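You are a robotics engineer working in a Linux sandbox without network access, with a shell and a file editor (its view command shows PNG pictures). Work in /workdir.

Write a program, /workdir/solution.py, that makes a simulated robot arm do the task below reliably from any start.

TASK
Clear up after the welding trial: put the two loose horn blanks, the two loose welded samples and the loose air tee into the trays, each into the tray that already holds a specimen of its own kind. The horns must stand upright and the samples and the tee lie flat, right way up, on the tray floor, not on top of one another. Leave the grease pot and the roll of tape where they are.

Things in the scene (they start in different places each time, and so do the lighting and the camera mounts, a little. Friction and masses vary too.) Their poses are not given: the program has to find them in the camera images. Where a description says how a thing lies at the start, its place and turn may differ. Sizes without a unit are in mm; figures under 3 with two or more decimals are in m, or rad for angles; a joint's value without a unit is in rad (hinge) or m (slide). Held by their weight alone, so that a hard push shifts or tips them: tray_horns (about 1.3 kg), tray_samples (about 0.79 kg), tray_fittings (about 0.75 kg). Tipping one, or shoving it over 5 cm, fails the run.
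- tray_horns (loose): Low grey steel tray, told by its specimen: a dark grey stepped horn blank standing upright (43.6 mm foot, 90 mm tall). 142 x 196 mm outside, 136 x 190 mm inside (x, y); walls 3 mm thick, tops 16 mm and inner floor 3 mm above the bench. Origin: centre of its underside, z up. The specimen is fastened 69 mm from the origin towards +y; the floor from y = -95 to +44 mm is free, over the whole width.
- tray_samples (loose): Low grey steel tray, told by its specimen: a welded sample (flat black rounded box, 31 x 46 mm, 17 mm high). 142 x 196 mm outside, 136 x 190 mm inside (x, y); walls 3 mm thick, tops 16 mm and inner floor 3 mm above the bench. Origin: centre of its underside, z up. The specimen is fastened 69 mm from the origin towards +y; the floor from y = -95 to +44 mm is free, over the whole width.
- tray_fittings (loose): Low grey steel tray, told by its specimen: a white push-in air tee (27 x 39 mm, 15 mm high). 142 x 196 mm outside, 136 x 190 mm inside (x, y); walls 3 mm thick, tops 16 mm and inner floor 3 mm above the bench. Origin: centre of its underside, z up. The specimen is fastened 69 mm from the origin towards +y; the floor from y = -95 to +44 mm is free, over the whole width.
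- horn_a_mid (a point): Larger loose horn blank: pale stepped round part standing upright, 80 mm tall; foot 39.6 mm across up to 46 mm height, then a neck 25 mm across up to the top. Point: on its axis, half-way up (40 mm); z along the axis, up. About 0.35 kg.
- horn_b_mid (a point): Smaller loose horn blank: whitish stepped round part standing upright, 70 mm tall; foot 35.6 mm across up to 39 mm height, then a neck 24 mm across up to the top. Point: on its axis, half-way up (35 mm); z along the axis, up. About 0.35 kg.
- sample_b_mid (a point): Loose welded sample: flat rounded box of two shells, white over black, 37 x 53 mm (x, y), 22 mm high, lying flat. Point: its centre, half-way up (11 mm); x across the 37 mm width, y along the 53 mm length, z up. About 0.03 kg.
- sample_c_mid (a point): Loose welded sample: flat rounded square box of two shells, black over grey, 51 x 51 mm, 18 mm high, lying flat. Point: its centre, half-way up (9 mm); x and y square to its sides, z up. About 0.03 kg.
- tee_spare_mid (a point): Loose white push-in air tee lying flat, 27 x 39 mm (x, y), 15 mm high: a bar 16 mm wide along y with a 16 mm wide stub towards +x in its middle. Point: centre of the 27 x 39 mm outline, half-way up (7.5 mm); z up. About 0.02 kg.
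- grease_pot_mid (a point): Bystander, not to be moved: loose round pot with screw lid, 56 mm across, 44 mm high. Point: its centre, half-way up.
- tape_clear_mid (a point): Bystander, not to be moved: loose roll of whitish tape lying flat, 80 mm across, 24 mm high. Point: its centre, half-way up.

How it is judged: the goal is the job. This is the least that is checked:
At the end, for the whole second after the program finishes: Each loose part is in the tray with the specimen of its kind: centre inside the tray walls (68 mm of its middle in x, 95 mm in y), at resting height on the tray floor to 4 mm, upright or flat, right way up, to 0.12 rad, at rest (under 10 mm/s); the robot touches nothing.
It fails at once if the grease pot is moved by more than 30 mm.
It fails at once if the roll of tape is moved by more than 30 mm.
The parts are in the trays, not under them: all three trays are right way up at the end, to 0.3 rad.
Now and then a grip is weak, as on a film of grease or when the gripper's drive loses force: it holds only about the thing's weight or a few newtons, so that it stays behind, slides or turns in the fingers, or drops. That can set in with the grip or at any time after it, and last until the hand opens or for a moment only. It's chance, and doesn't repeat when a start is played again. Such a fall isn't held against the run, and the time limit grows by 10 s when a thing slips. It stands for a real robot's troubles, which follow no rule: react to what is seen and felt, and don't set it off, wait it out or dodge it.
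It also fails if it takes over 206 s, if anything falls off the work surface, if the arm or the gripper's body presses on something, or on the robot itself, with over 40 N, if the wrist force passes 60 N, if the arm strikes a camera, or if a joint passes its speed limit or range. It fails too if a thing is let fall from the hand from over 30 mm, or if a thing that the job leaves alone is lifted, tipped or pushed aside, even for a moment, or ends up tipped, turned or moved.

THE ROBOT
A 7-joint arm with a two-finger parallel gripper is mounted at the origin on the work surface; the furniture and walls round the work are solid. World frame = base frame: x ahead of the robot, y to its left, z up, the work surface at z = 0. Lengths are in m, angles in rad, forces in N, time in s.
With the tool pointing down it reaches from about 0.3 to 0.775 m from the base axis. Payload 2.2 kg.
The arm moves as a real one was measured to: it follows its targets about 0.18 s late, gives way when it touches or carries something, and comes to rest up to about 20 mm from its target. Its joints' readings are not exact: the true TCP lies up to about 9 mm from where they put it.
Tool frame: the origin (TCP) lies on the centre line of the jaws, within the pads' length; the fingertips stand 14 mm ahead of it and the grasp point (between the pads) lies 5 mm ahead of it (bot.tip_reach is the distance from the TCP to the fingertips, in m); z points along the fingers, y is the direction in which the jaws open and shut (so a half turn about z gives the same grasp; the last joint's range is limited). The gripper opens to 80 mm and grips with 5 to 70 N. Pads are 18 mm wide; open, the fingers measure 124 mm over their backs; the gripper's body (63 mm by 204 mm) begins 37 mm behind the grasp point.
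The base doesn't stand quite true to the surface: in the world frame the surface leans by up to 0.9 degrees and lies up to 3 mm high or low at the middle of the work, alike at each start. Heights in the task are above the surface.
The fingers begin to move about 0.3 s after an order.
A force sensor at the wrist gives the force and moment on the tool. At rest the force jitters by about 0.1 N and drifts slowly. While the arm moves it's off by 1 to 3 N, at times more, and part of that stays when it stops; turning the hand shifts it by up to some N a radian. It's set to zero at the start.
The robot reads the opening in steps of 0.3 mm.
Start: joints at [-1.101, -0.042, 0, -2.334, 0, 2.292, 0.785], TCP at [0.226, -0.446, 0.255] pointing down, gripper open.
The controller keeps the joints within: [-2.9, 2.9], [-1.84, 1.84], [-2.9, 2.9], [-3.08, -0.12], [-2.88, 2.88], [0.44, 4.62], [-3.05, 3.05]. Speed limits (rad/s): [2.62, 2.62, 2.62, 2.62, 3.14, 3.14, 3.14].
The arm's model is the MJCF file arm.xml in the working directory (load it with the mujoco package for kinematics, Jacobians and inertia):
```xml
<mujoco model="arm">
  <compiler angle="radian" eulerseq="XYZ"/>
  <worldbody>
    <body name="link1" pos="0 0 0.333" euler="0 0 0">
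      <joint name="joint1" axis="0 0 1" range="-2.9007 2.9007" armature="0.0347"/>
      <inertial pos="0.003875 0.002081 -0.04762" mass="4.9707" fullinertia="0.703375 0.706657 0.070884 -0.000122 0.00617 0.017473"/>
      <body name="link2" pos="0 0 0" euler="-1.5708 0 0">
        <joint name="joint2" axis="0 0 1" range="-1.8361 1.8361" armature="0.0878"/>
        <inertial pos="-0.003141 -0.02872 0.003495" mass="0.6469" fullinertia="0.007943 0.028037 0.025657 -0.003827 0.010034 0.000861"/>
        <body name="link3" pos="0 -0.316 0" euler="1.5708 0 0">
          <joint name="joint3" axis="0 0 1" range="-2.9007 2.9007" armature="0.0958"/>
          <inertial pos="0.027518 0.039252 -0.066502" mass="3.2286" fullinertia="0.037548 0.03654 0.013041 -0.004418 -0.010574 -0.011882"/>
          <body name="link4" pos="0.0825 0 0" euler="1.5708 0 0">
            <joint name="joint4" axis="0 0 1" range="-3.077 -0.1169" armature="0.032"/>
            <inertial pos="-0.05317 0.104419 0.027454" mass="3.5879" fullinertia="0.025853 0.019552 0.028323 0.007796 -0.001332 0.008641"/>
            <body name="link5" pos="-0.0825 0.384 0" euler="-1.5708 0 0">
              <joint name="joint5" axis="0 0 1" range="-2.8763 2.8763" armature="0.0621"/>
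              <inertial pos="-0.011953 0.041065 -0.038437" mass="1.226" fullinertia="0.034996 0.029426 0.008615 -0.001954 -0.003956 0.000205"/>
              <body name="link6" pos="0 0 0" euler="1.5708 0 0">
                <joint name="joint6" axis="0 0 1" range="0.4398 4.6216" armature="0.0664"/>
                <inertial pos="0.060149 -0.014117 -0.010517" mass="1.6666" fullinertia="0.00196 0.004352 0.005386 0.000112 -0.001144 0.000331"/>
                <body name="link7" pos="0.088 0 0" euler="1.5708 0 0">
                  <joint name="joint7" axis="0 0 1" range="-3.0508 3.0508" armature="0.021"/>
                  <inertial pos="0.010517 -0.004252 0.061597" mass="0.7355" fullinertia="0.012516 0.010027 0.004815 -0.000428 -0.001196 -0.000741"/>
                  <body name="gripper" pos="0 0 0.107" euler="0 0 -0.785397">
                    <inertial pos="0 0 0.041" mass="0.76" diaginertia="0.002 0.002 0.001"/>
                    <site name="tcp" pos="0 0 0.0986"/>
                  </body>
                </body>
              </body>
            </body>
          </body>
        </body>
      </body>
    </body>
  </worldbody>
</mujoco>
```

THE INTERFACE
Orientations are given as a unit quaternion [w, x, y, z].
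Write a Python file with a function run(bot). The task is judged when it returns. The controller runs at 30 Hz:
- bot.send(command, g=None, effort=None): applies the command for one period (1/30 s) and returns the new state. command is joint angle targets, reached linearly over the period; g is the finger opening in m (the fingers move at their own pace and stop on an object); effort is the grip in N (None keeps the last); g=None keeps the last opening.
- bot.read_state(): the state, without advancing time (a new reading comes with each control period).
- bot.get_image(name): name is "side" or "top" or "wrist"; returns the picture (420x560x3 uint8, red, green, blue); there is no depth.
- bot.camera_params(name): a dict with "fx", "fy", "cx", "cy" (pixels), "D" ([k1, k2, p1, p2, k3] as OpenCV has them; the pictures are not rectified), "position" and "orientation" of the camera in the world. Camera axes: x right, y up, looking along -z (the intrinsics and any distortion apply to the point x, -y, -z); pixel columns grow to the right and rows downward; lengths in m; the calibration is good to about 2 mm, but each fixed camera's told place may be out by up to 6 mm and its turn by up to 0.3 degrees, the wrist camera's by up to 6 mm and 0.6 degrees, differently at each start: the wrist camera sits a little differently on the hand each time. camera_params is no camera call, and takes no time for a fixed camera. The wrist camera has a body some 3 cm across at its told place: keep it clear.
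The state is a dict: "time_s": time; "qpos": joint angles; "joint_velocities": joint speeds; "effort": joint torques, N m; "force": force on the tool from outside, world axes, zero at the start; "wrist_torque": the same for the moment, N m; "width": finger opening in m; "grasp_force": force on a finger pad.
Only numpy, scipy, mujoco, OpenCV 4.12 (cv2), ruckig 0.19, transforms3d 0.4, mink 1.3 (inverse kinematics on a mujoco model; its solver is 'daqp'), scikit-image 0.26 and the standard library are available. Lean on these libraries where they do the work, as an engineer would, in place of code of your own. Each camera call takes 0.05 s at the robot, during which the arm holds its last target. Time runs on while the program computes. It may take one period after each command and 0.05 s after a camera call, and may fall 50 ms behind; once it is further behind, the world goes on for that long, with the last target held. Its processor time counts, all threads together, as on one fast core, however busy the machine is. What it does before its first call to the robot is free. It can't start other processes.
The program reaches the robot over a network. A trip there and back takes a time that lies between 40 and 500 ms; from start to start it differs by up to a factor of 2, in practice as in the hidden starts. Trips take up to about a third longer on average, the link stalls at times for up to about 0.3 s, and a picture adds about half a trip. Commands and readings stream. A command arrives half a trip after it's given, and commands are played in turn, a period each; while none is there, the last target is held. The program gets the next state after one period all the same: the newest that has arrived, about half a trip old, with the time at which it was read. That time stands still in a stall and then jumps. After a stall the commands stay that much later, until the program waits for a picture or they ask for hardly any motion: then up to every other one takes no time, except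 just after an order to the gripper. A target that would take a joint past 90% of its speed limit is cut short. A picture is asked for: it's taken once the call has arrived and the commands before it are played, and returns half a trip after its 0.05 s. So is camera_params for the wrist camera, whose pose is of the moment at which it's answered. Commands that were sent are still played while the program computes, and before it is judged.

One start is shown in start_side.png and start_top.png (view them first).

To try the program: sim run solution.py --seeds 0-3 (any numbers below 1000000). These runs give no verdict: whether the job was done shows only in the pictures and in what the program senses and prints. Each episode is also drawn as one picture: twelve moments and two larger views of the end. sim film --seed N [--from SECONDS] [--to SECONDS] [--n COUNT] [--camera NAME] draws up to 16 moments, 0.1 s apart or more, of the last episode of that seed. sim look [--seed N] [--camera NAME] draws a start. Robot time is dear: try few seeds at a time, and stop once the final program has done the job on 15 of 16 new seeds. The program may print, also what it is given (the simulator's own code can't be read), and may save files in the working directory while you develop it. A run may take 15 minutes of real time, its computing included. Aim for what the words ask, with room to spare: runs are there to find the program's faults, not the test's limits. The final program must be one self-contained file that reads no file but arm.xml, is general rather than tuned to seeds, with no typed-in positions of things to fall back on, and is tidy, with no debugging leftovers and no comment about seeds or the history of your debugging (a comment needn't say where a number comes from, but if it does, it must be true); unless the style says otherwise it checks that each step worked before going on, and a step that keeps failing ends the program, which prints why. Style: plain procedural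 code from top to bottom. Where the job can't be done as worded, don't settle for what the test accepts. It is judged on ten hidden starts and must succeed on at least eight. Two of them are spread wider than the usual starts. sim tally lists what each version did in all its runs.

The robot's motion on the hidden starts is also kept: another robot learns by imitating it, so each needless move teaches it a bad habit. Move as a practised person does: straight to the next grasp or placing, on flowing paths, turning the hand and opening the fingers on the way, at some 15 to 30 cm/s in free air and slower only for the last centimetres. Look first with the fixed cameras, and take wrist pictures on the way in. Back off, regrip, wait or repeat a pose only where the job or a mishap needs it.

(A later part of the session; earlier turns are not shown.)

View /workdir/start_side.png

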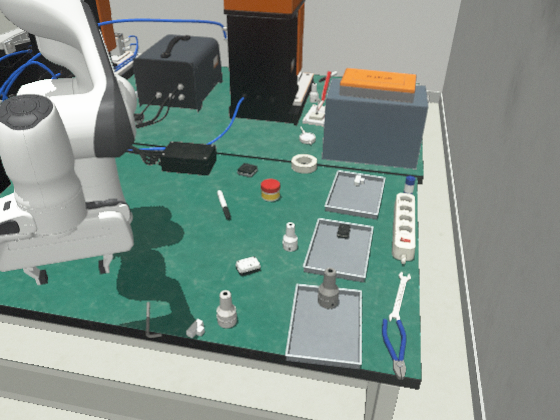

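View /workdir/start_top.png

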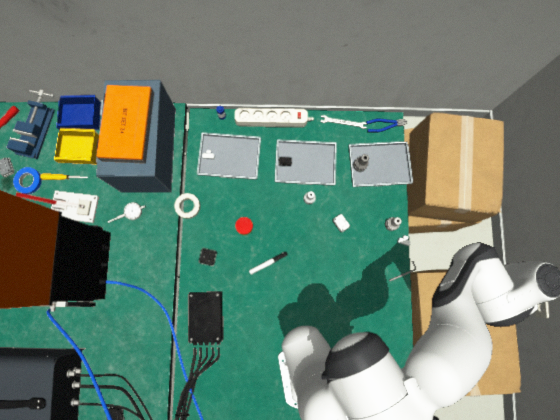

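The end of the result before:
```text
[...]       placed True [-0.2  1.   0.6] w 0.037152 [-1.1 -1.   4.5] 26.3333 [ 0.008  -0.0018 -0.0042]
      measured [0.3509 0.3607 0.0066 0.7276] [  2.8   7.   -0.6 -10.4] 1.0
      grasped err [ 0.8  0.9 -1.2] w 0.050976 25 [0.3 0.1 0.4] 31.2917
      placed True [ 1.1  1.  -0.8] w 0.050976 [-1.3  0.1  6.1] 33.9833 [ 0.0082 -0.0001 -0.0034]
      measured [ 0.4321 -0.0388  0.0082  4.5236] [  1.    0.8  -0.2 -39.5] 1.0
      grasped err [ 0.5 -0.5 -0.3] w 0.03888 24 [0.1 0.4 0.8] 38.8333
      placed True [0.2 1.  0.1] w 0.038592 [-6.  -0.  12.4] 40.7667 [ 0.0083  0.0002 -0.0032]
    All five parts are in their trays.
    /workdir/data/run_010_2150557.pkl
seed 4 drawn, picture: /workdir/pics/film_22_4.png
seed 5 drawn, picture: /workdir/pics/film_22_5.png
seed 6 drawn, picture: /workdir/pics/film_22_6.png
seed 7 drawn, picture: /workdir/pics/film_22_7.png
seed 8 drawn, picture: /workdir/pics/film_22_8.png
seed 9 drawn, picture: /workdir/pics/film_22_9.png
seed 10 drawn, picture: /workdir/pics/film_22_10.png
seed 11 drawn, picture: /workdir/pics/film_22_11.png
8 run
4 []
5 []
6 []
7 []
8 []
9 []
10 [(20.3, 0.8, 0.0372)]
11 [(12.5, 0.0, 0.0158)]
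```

```bash
cd /workdir; PYTHONPATH=dev python - <<'E'
from ed import *
between("    return Record(trays=trays","def floor_height",'''    return Record(trays=trays, bystanders=bystanders, parts=parts,
                  heights=[], bench=np.zeros(3), offsets=[], warp=np.zeros((3, 2)))


def plane_terms(xy):
    return np.r_[1, xy - BENCH_MIDDLE]


def fit_plane(rows):
    """Value and slopes over the bench from rows of [plane terms, measurements] / error, held near zero."""
    rows = np.array(rows)
    return np.linalg.solve(rows[:, :3].T @ rows[:, :3] + np.diag(PLANE_DOUBT ** -2), rows[:, :3].T @ rows[:, 3:])


def bench_height(scene, xy):
    return plane_terms(xy) @ scene.bench


def rough_poses(scene):
    """The poses that only the fixed cameras have given."""
    return [*scene.trays.values(), *(part.pose for part in scene.parts if not part.measured)]


def note_height(scene, xy, z, error):
    """Refit the plane of the bench, as the arm's readings have it, with one more measured height."""
    scene.heights.append(np.r_[plane_terms(xy), z] / error)
    scene.bench = fit_plane(scene.heights)[:, 0]
    for pose in rough_poses(scene):
        pose[2] = bench_height(scene, pose[:2])


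def note_offset(scene, xy, offset):
    """Correct the layout by how far a close-up puts a part from where it was expected."""
    scene.offsets.append(np.r_[plane_terms(xy), offset + plane_terms(xy) @ scene.warp] / (2 * MM))
    before, scene.warp = scene.warp, fit_plane(scene.offsets)
    for pose in [*rough_poses(scene), *scene.bystanders]:
        pose[:2] += plane_terms(pose[:2]) @ (scene.warp - before)


''')
rep("BENCH_DOUBT = np.array([8 * MM, 0.012, 0.012])  # of its height and its two slopes","PLANE_DOUBT = np.array([12 * MM, 0.010, 0.012])  # how far a plane's value and its slopes may be from zero")
rep("posts = [CELL_LIMITS, scene.bystanders + np.outer(bench_height(scene, scene.bystanders[:, :2]), [0, 0, 0, 1])]","posts = [CELL_LIMITS] + [post + [0, 0, 0, bench_height(scene, post[:2])] for post in scene.bystanders]")
rep("shift_layout(scene, seen[:2] - part.pose[:2])","note_offset(scene, seen[:2], seen[:2] - part.pose[:2])")
between("def carry_and_place","def put_away",'''def carry(arm, scene, part, hold, goal):
    """Take the held part to the goal and lower it until it touches.

    Return whether it got there, and the last state in which the fingers had it.
    """
    def slipped(arm):
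        if abs(arm.state["width"] - width) < MM:
            held.append(arm.state)
        return arm.state["width"] < width - 4 * MM

    def landed(arm):
        return slipped(arm) or arm.state["force"][2] > hanging + TOUCH

    width, held = arm.state["width"], [arm.state]
    bars = np.vstack([hand_bars(hold.span), part_bars(part.kind, hold, SAG)])
    path = plan(arm.pose, goal + [0, 0, 6 * MM, 0, 0], bars, obstacles(scene, part),
                part.kind.lift, 15 * MM, CREEP, (0.0, -0.12, 0.12, -0.25, 0.25))
    creep = path[-1] - np.outer(np.arange(1, 30), [0, 0, CREEP * PERIOD, 0, 0])
    last = np.flatnonzero(path[:, 2] > goal[2] + 30 * MM)[-1]
    arm.load = part.kind.weight
    arrived = follow(arm, path[:last], slipped)
    if arrived:
        hanging = np.median([state["force"][2] for state in held[len(held) // 2:]])
        follow(arm, np.vstack([path[last:], creep]), landed)
    arm.load = 0.0
    return (True, arm.state) if arrived and not slipped(arm) else (False, held[-1])


def place(arm, scene, part, hold):
    """Put the held part in its tray. Return whether all felt as it should; if not, the part's
    pose is where to look for it."""
    gripped_at, gripped_width = tcp(arm)[2] - part.pose[2], arm.state["width"]
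    goal = choose_place(arm, scene, part, hold)
    for _ in range(MAX_TRIES):
        arrived, state = carry(arm, scene, part, hold, goal)
        if arrived or wait_for(arm, lambda state: state["width"] < EMPTY, 0.9):
            break
    else:
        raise Stop(f"{part.name} cannot be carried to its tray")

    position, rotation = tcp_frame(state["qpos"])
    print('  placed', arrived, np.round((position - goal[:3]) * 1e3, 1), 'w', round(arm.state['width'], 4), arm.state['force'].round(1), arm.state['time_s'], scene.bench.round(4))
    yaw = np.arctan2(rotation[1, 0], rotation[0, 0]) - hold.setting[3]
    xy = (position - turn(yaw) @ hold.setting[:3])[:2]
    part.kind, part.pose = KINDS[part.name], np.r_[xy, floor_height(scene, xy), yaw]
    if not arrived:
        return False
    ease_off(arm)
    open_fingers(arm, min(state["width"] + RELEASE_ROOM, 0.08))
    floor = position[2] - gripped_at
    if hold.setting[4] or abs(state["width"] - gripped_width) > 1.3 * MM or abs(floor - part.pose[2]) > 6 * MM:
        return False
    if state["grasp_force"] > 0.5 * arm.effort:
        note_height(scene, xy, floor - TRAY_FLOOR, 2 * MM)
    return True


''')
rep("and carry_and_place(arm","and place(arm")
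save()
E
cat > dev/inject.py <<'E'

_carry,_step2=carry,step
INJ=dict(done=set(),plan=None,n=0)
def carry(arm,scene,part,hold,goal):
    if part.name not in INJ['done']:
        INJ['done'].add(part.name); rng=np.random.default_rng(int(abs(part.pose[0])*1e7))
        INJ['plan']=(goal[:2].copy(),max(np.linalg.norm(goal[:2]-arm.pose[:2])*rng.uniform(.1,1.)+0.05,0.0),arm.pose[2]); print('  inject',part.name,round(INJ['plan'][1],3))
    r=_carry(arm,scene,part,hold,goal); INJ['plan']=None; return r
def step(arm,pose):
    p=INJ['plan']
    if p and np.linalg.norm(pose[:2]-p[0])<p[1] and pose[2]>p[2]+.015: INJ['plan']=None; INJ['n']=7; INJ['w']=arm.state['width']
    o=arm.opening
    if INJ['n']>0: INJ['n']-=1; arm.opening=INJ['w']+.006
    _step2(arm,pose); arm.opening=o
E
OMP_NUM_THREADS=1 python dev/fake.py 0 | tail -2 && python dev/wrap.py dev/inject.py && sim run dev/logged.py --seeds 12-14 > dev/out.txt; grep -v  -e '  place \[' dev/out.txt | cut -c1-140
```

```text
All five parts are in their trays.
T 26.166666666667126 cpu 0.80472623 vmax 0.27467455156562115 qd [0.67 1.31 0.21 1.43 0.19 0.96 1.49]
seed 12: stopped at 27.61 s: the program stopped with an error, or used up its computing time (27.61 s, 7.14 s of it while the program compu
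  peaks (forces smoothed over 0.04 s; joint_speed as a share of its limit): {'wrist_N': 5.72, 'joint_speed': 0.87}
  printed:
    Traceback (most recent call last):
      File "/workdir/dev/logged.py", line 960, in run
        try: _run(_B(bot))
             ~~~~^^^^^^^^^
      File "/workdir/dev/logged.py", line 933, in run
        put_away(arm, scene, part)
        ~~~~~~~~^^^^^^^^^^^^^^^^^^
      File "/workdir/dev/logged.py", line 917, in put_away
        hold = approach(arm, scene, part)
      File "/workdir/dev/logged.py", line 797, in approach
        hunt(arm, scene, part, view)
        ~~~~^^^^^^^^^^^^^^^^^^^^^^^^
      File "/workdir/dev/logged.py", line 767, in hunt
        found = spot_anywhere(view, scene, part)
      File "/workdir/dev/logged.py", line 751, in spot_anywhere
        for kind in part.kind.postures:
                    ^^^^^^^^^^^^^^^^^^
    AttributeError: 'types.SimpleNamespace' object has no attribute 'postures'
      grip horn_a [ 0.436 -0.279  0.065 -1.178  0.   ] room 60.7
      measured [ 0.4406 -0.2897  0.0094  0.    ] [  4.9 -10.2   9.4   0. ] 1.0
      grasped err [-0.1  0.7 -1. ] w 0.023328 50 [-0.5  0.2  0.7] 4.6667
      inject horn_a 0.216
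      placed False [ -59.8 -150.4   40.7] w 0.0035 [0.6 0.6 0.7] 7.35 [ 0.0085 -0.0004 -0.0025]
    horn_a may not be in its place; looking again
      grip horn_a [ 0.585  0.074  0.076 -0.951  0.   ] room 33.9
      measured [ 5.6940e-01  8.2100e-02  4.4000e-03 -6.0561e+00] [-15.4   8.4  -6.9   0. ] 0.48
      spot 0.46774193548387094 [0.570075   0.081365   0.00556309 0.        ] True
      spot 0.8904109589041096 [0.564245   0.077375   0.01190809 2.2257    ] False
      grip horn_a [ 0.551  0.094  0.035 -0.916 -0.785] room -6.2
      measured [0.5708 0.0833 0.0128 2.286 ] [ 6.6  5.9  0.9 60.3] 0.97
      grasped err [ 1.5  2.3 -0. ] w 0.025344000000000002 65 [-2.7  0.2  3.5] 13.9833
      placed True [-0.1 -1.9 -2.9] w 0.0245 [-2.3 -0.6  1.9] 16.5167 [ 0.0085 -0.0004 -0.0025]
    horn_a may not be in its place; looking again
      grip horn_a [ 0.645  0.222  0.076 -0.859  0.   ] room 37.9
      measured [ 0.6284  0.2067  0.0167 -0.8588] [-16.2 -15.5   5.8   0. ] 0.56
      spot 0.6470588235294118 [ 0.695625    0.20025    -0.00138983  0.        ] True
      spot 0.6973684210526315 [ 0.704755    0.222195   -0.00876247  1.34695   ] False
      spot 0.5555555555555556 [0.625375  0.094695  0.0033514 0.       ] True
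      spot 0.7323943661971831 [0.544305   0.38733    0.01578434 5.1892    ] False
      grip horn_a [ 0.554  0.368  0.039  2.048 -0.785] room -20.8
      measured [0.529  0.4096 0.0227 5.4257] [-15.3  22.3   6.9 236.5] 0.45
    /workdir/data/run_012_2188783.pkl
seed 13: stopped at 15.72 s: the arm or the gripper's body pressed on something with over 40 N (gripper body/arm wrist3 on horn_a_c0) (15.72
  peaks (forces smoothed over 0.04 s; joint_speed as a share of its limit): {'wrist_N': 58.05, 'joint_speed': 0.73}
  printed:
      grip horn_a [ 0.488  0.176  0.065 -1.178  0.   ] room 39.5
      measured [0.4901 0.1714 0.0066 0.    ] [ 2.5 -4.2  6.6  0. ] 1.0
      grasped err [-0.4  0.5 -1.4] w 0.02304 50 [-0.2  0.2  0.1] 5.7833
      inject horn_a 0.123
      placed False [-7.3 -0.2 39.6] w 0.0035 [0.4 0.  0.2] 7.3167 [ 0.0063 -0.      0.0011]
    horn_a may not be in its place; looking again
      grip horn_a [ 0.638  0.205  0.075 -0.856  0.   ] room 37.9
      measured [ 6.1560e-01  1.8030e-01  4.3000e-03 -5.9615e+00] [-22.1 -24.7  -5.2   0. ] 0.39
      spot 0.45454545454545453 [0.703185   0.28243    0.00505733 0.        ] True
      spot 0.6285714285714286 [5.85890000e-01 2.77230000e-01 2.09249838e-03 2.12680000e+00] False
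      spot 0.6666666666666666 [0.686255   0.174755   0.01938784 0.        ] True
      spot 0.7763157894736842 [0.693825   0.19575    0.01976284 1.48845   ] False
      grip horn_a [ 0.696  0.217  0.043 -1.653 -0.785] room -11.5
seed 14: stopped at 31.19 s: the program stopped with an error, or used up its computing time (31.19 s, 13.31 s of it while the program comp
  peaks (forces smoothed over 0.04 s; joint_speed as a share of its limit): {'wrist_N': 9.81, 'joint_speed': 0.73}
  printed:
    Traceback (most recent call last):
      File "/workdir/dev/logged.py", line 960, in run
        try: _run(_B(bot))
             ~~~~^^^^^^^^^
      File "/workdir/dev/logged.py", line 933, in run
        put_away(arm, scene, part)
        ~~~~~~~~^^^^^^^^^^^^^^^^^^
      File "/workdir/dev/logged.py", line 917, in put_away
        hold = approach(arm, scene, part)
      File "/workdir/dev/logged.py", line 797, in approach
        hunt(arm, scene, part, view)
        ~~~~^^^^^^^^^^^^^^^^^^^^^^^^
      File "/workdir/dev/logged.py", line 767, in hunt
        found = spot_anywhere(view, scene, part)
      File "/workdir/dev/logged.py", line 751, in spot_anywhere
        for kind in part.kind.postures:
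                    ^^^^^^^^^^^^^^^^^^
    AttributeError: 'types.SimpleNamespace' object has no attribute 'postures'
      grip horn_a [ 0.51  -0.255  0.065 -1.178  0.   ] room 35.0
      measured [ 0.5159 -0.2661  0.009   0.    ] [  6.4 -11.3   9.    0. ] 1.0
      grasped err [-0.1  0.8 -1.4] w 0.02304 50 [-0.7  0.6  2.2] 4.8833
      inject horn_a 0.083
      placed True [ -9.6 -19.4  35. ] w 0.0271 [ 1.   1.5 -0.3] 6.5167 [ 0.0083  0.0001 -0.0022]
    horn_a may not be in its place; looking again
      grip horn_a [ 0.615 -0.068  0.076 -1.47   0.   ] room 38.2
      measured [ 0.5903 -0.0693  0.0076 -6.5749] [-25.2  -1.5  -3.8   0. ] 0.51
      spot 0.5245901639344263 [ 0.589065   -0.068875    0.00504916  0.        ] True
      spot 0.6081081081081081 [ 0.575395   -0.04883     0.00546916  1.6482    ] False
      spot 0.5789473684210527 [ 0.58538    -0.07175     0.02288416  0.        ] True
      spot 0.6455696202531646 [ 0.658495   -0.070575    0.01181782  6.25485   ] False
      spot 0.8 [0.579945   0.18093    0.01185527 0.        ] True
      spot 0.8 [0.579945   0.18093    0.01185527 0.        ] True
      grip horn_a [ 0.58   0.181  0.077 -1.571  0.   ] room 33.6
      measured [0.5704 0.1852 0.0025 0.    ] [-9.6  4.3 -9.4  0. ] 0.51
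      spot 0.6101694915254238 [ 0.64949     0.09799    -0.00242478  0.        ] True
      spot 0.6623376623376623 [ 6.40360000e-01  9.89450000e-02 -5.19779995e-04  3.12000000e+00] False
      spot 0.7424242424242424 [ 0.41252     0.19293    -0.00202299  0.        ] True
      spot 0.8311688311688312 [ 0.59124     0.377935    0.00821952 -0.0336    ] False
      grip horn_a [ 0.613  0.377  0.032  3.108 -0.785] room -17.8
      measured [ 0.5553  0.3887  0.0099 -0.0021] [-35.9  10.8   1.7  31.5] 0.56
    /workdir/data/run_013_2138838.pkl
seed 12 drawn, picture: /workdir/pics/film_25_12.png
seed 13 drawn, picture: /workdir/pics/film_25_13.png
seed 14 drawn, picture: /workdir/pics/film_25_14.png
3 run
```

```bash
cd /workdir; wc -l solution.py; cat > dev/shots.py <<'E'
import sys; sys.path[:0]=['.','dev']
from show import *
ims=[]
for k in sys.argv[1:]:
    for i,s in enumerate(load(k)['shots']):
        im=s[0][...,::-1].copy(); cv2.putText(im,f'{k}/{i} t={s[4]["time_s"]:.1f}',(5,20),0,.7,(0,0,255),2); ims.append(im)
ims+=[ims[0]*0]*(-len(ims)%4)
im=np.vstack([np.hstack(ims[i:i+4]) for i in range(0,len(ims),4)]); cv2.imwrite('dev/m.png',cv2.resize(im,None,fx=.85,fy=.85,interpolation=cv2.INTER_AREA))
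E
python dev/shots.py 12 13
```

View /workdir/dev/m.png

View /workdir/pics/film_25_13.png

```text
939 solution.py
```

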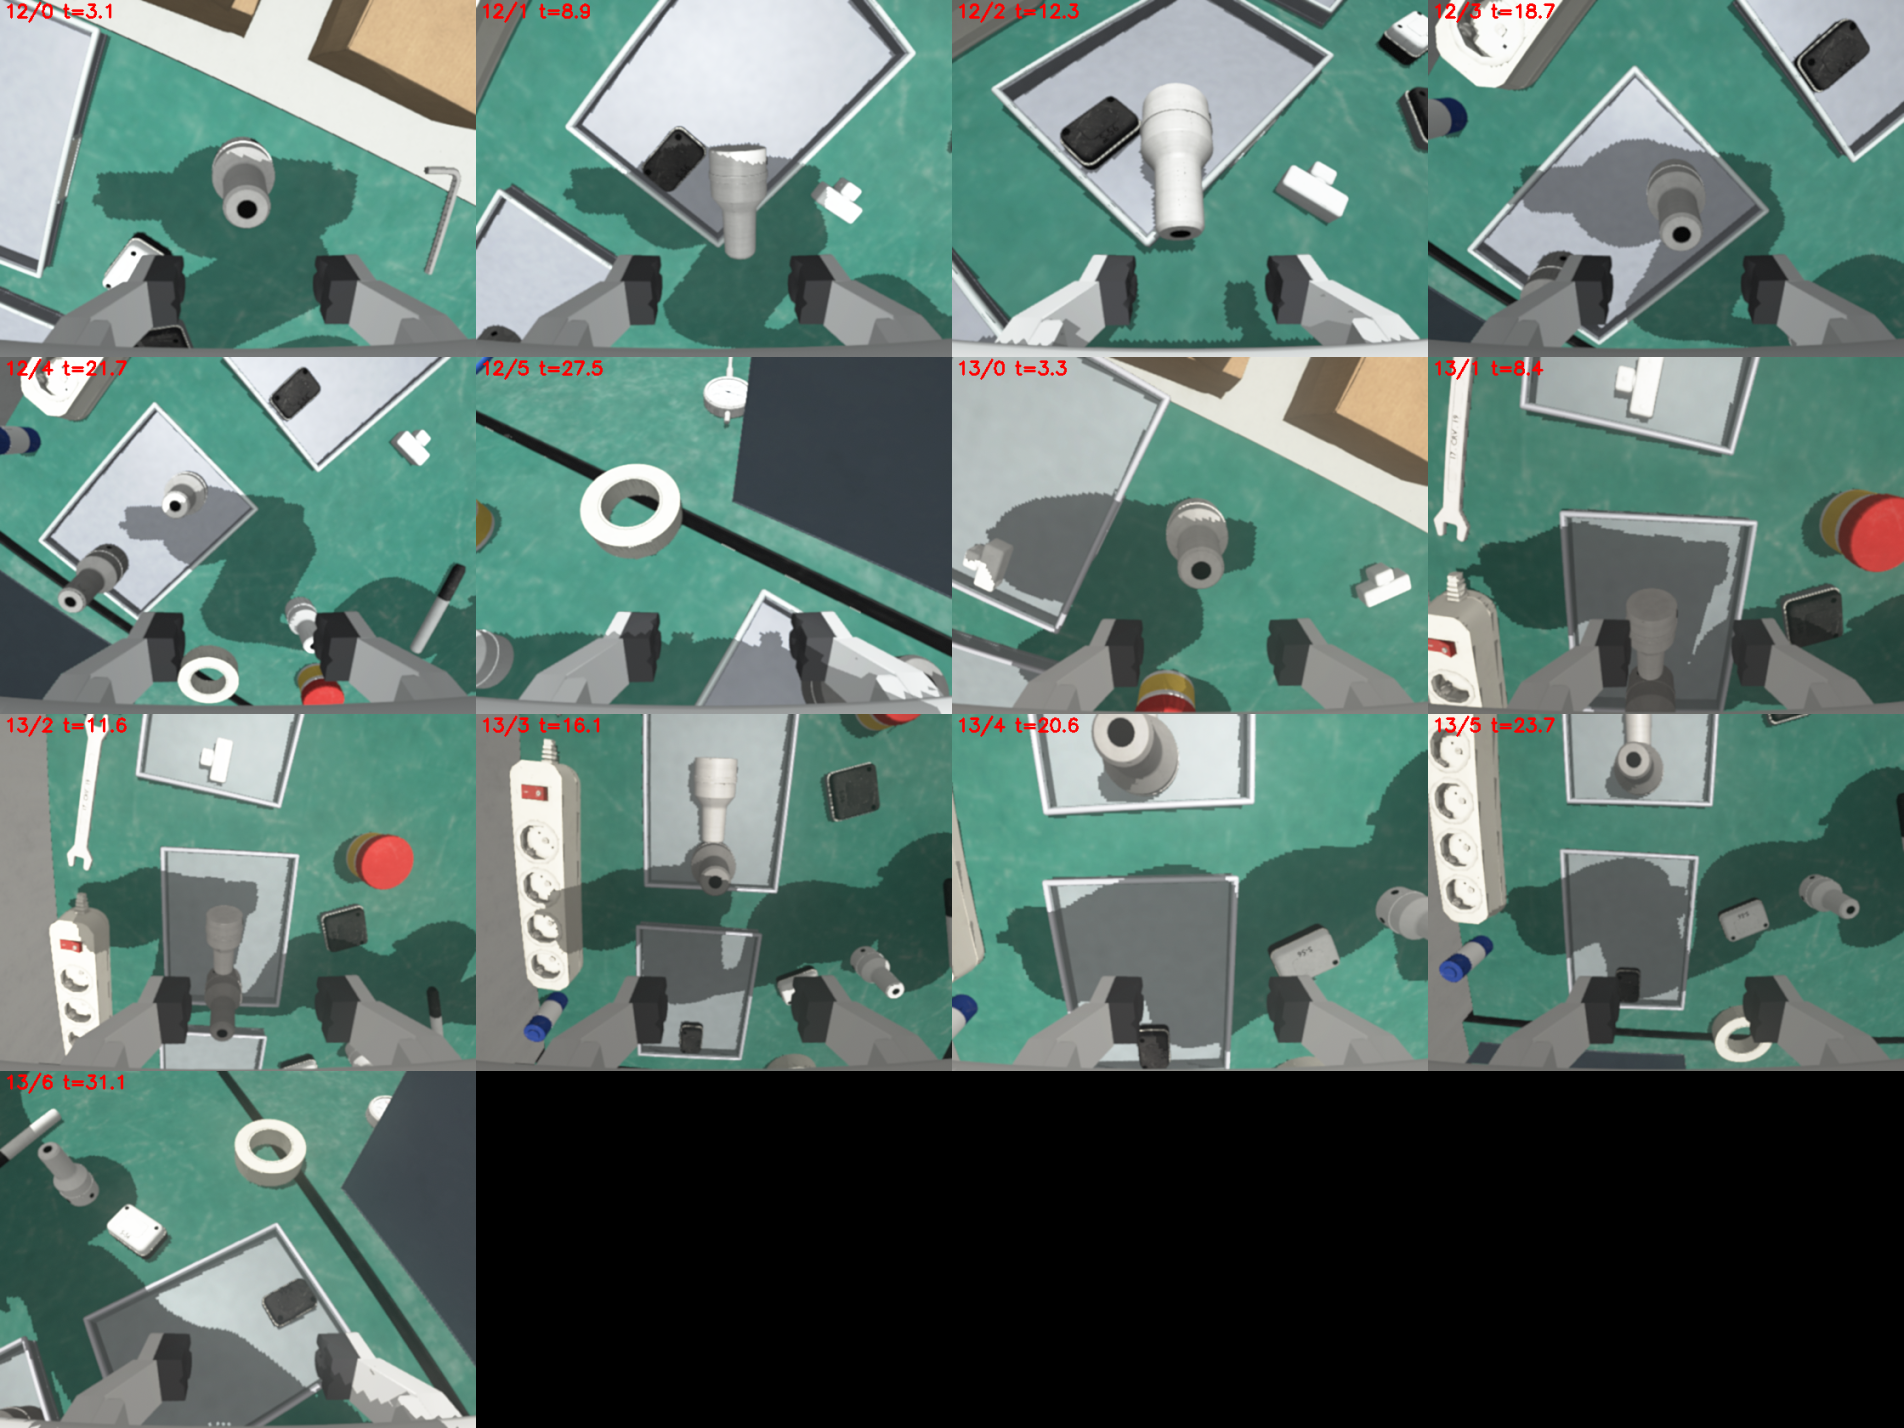

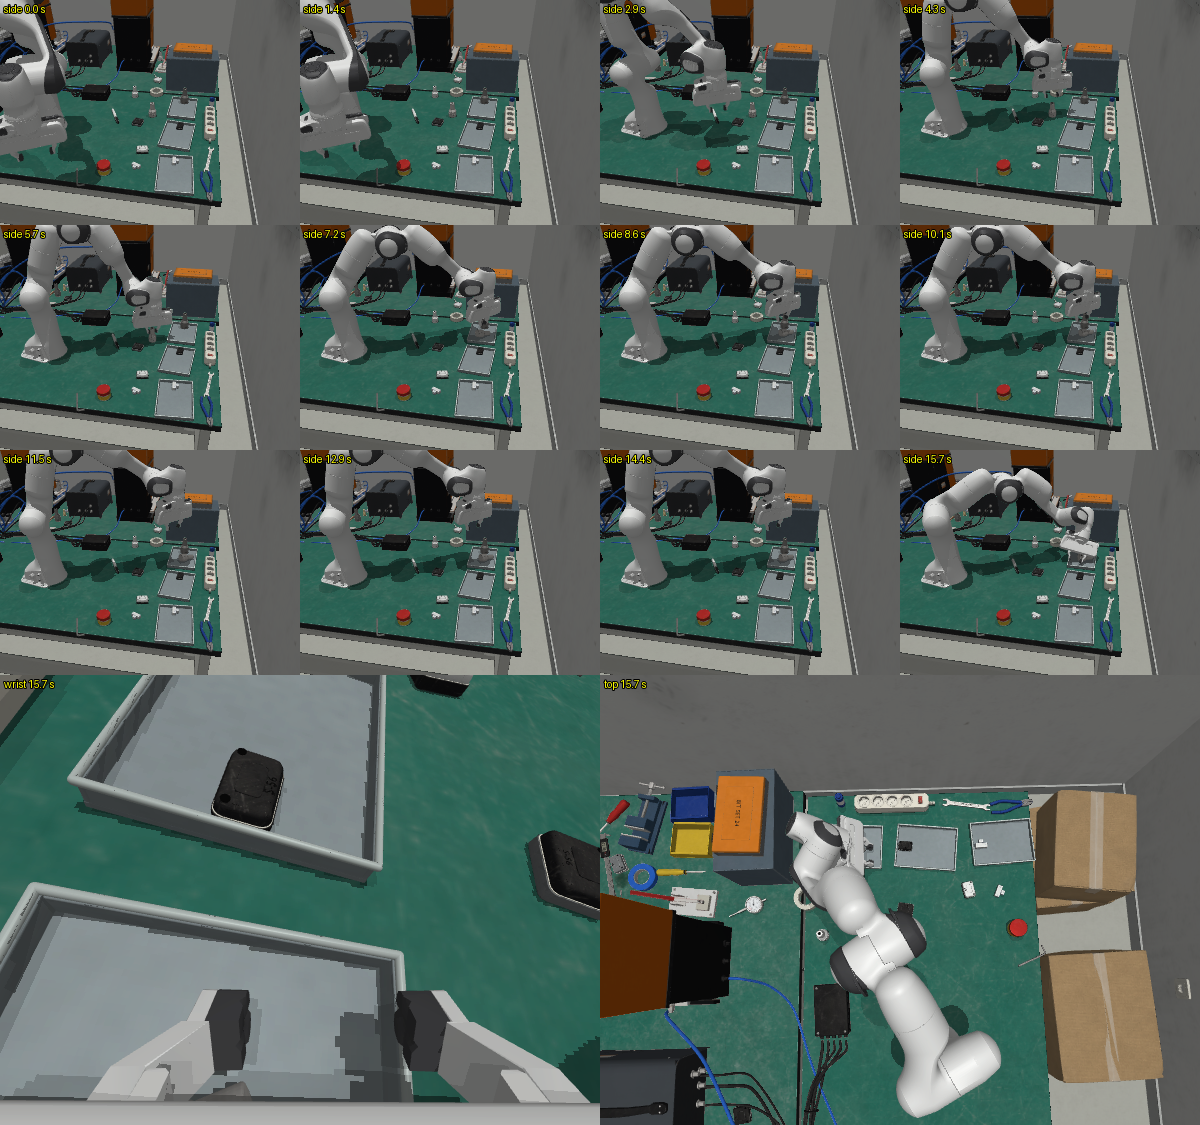

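```bash
cd /workdir; PYTHONPATH=dev python - <<'E'
from ed import *
rep('''a list of convex solids given by their vertices. For keeping clear of it, it has posts: rows of
# [x, y, radius, top].''','''a list of convex solids given by their vertices; a level ring among them is a mark on its top.
# For keeping clear of it, it has posts: rows of [x, y, radius, top].''')
between('''    kind = Record(tray="horns"''','def flat_part','''    kind = Record(tray="horns", shape=shape + [lathe((0.41 * neck, height))], posts=posts, grips=grips, period=0,
                  tone=tone, effort=50, weight=3.4, lift=30 * MM, speed=0.21, height_error=1.5 * MM)

    # Toppled, it lies with its neck towards +x. It is gripped at a slant and turned up on the way,
    # or, where there is no room for that, taken by the foot and first laid down in the open.
    along = shoulder + 15.5
    slanted = grip(np.pi, neck + 2, foot, along - height / 2, foot / 2 + 3.5, -np.pi / 4)
    slanted.setting = np.array([0, 0, along * MM, 0, np.pi / 4])
    level = [grip(yaw, foot - 1, height + 30, shoulder - 20 - height / 2, foot / 2 + 8) for yaw in (0, np.pi)]
    lying = {"shape": [solid[:, ::-1] + np.array([-height / 2, 0, foot / 2]) * MM for solid in shape],
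             "posts": np.array([[-height / 2 + 16, 0, foot / 2, foot], [-4, 0, foot / 2 - 2, foot],
                                [height / 2 - 11, 0, neck / 2, (foot + neck) / 2]]) * MM,
             "grips": level, "slanted": slanted, "period": 2 * np.pi, "effort": 70, "lift": 70 * MM}
    kind.toppled = Record(**vars(kind) | lying)
    return kind


''')
between("    kind = Record(tray=tray","TEE_SHAPE =",'''    return Record(tray=tray, shape=shape, posts=posts, grips=grips, period=period, tone=tone, effort=25,
                  weight=0.3, lift=17 * MM, speed=SPEED, height_error=height_error, toppled=None)


''')
rep("SPEED = 0.27\nCREEP = 0.03\n","")
rep("PERIOD = 1 / 30\n","PERIOD = 1 / 30\nSPEED = 0.27\nCREEP = 0.03\n")
rep("def make_view(image, lens, position, rotation, blurs):","def make_view(image, lens, position, rotation, blurs, faint=0.03):")
rep("edge_field(light, blur, 0.03)","edge_field(light, blur, faint)")
rep("*arm.mount, (2.5, 1.0))","*arm.mount, (2.5, 1.2), 0.012)")
between("def outline","def edge_strengths",'''def outline(view, shape, pose):
    """Points on the silhouette and the marks of a shape, and their outward normals in the picture."""
    pieces = []
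    for solid in shape:
        corners = to_world(pose, solid)
        pixels = project(view, corners)
        hull = cv2.convexHull(pixels.astype(np.float32), returnPoints=False)[:, 0]
        hull = np.append(hull, hull[0])
        sides = np.diff(pixels[hull], axis=0)
        lengths = np.hypot(*sides.T) + 1e-9
        normals = sides[:, ::-1] * [1, -1] / lengths[:, None]
        is_mark = np.ptp(solid[:, 2]) == 0
        along = np.interp(np.linspace(0, lengths.sum(), 14 if is_mark else 48, endpoint=False),
                          np.r_[0, lengths.cumsum()], np.arange(len(hull)))
        side = along.astype(int)
        share = (along - side)[:, None]
        points = corners[hull[side]] * (1 - share) + corners[hull[side + 1]] * share
        pieces.append(Record(rim=np.c_[points, normals[side]], normals=normals, is_mark=is_mark,
                             offsets=(normals * pixels[hull[:-1]]).sum(1)))
    for piece, other in itertools.permutations([piece for piece in pieces if not piece.is_mark], 2):
        outside = (project(view, piece.rim[:, :3]) @ other.normals.T - other.offsets).max(1) > 0
        piece.rim = piece.rim[outside]
    rim = np.vstack([piece.rim for piece in pieces])
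    return rim[:, :3], rim[:, 3:].astype(np.float32)


def silhouette(view, shape, pose):
    mask = np.zeros(view.mat.shape, np.uint8)
    for solid in shape:
        cv2.fillConvexPoly(mask, cv2.convexHull(project(view, to_world(pose, solid)).round().astype(np.int32)), 1)
    return mask


''')
between("def edge_strengths","def best_move",'''def edge_strength(view, scale, pixels, normals):
    """How clearly an edge runs along outline points; it counts for more where the mat begins."""
    edges = sample(view.edges[scale], pixels)
    to_mat, shade = (edges[..., k] * normals[:, 0] + edges[..., k + 1] * normals[:, 1] for k in (0, 2))
    to_mat, shade = to_mat * np.abs(to_mat), shade * shade
    return np.maximum(to_mat, shade) + view.mat_weight * np.maximum(to_mat, 0)


''')
rep("mat=mat, light=light, edges=edges)","mat=mat, light=light, edges=edges, mat_weight=1.0)")
rep("scores += sum(edge_strengths(view, scale, moved, normals)).mean(1)","scores += edge_strength(view, scale, moved, normals).mean(1)")
rep("(np.maximum(*edge_strengths(view, 1, pixels, normals)).max(0) > 0.3).mean()","(edge_strength(view, 1, pixels, normals).max(0) > 0.2).mean()")
save()
E
cat > dev/t3.py <<'E'
import sys; sys.path[:0]=['.','dev']
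from show import *; import solution as S
from t1 import draw
import vis; vis.outline=S.outline
import t1; t1.outline=S.outline
A=KINDS['horn_a']; out=[]
cases=[(12,3,A,[.645,.222,.011,0]),(12,1,A,[.585,.074,.011,0]),(12,1,A.toppled,[.564,.077,.011,2.2]),(13,1,A,[.615,-.068,.011,0]),(13,1,A.toppled,[.615,-.02,.011,1.6]),(13,2,A.toppled,[.615,-.02,.011,1.6]),(12,4,A,[.645,.222,.011,0]),(12,0,A,[.436,-.279,0,0]),(12,2,A.toppled,[.564,.077,.011,2.2]),(13,0,A,[.51,-.255,0,0]),(13,4,A,[.58,.18,.011,0]),(13,1,KINDS['tee'],[.58,-.08,.011,0])]
for r,i,k,g in cases:
    v=make_view(*load(r)['shots'][i][:4],(2.5,1.2),.012); g=np.array(g,float); v.mat_weight=float(sys.argv[1])
    p=fit_closely(v,k,search([v],k.shape,g,.03,.0015,g[3]+np.array([-.25,0,.25] if k.period else [0]))[0]); s=support(v,k.shape,p); print(r,i,p,s)
    u=np.clip(project(v,p[:3]+[0,0,.025]).astype(int)-110,0,[340,200]); out.append(draw(v,[('%.2f'%s,k.shape,p)],(*u,220,220),2))
cv2.imwrite('dev/m.png',np.vstack([np.hstack(out[i:i+4]) for i in (0,4,8)]))
E
python dev/t3.py 0.2
```

View /workdir/dev/m.png

```text
12 3 [0.638 0.227 0.008 0.   ] 0.8266666666666667
12 1 [0.572 0.08  0.009 0.   ] 0.39473684210526316
12 1 [0.564 0.078 0.011 2.223] 0.863013698630137
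13 1 [ 0.587 -0.068  0.004  0.   ] 0.4342105263157895
13 1 [0.627 0.015 0.006 1.624] 0.6619718309859155
13 2 [0.626 0.014 0.023 1.653] 0.7746478873239436
12 4 [0.639 0.226 0.009 0.   ] 0.676056338028169
12 0 [ 0.44  -0.289  0.007  0.   ] 0.9305555555555556
12 2 [0.571 0.084 0.014 2.275] 0.9315068493150684
13 0 [ 0.516 -0.266  0.009  0.   ] 0.9452054794520548
13 4 [ 0.569  0.187 -0.005  0.   ] 0.3918918918918919
13 1 [ 0.568 -0.067  0.006  0.043] 0.4666666666666667
```

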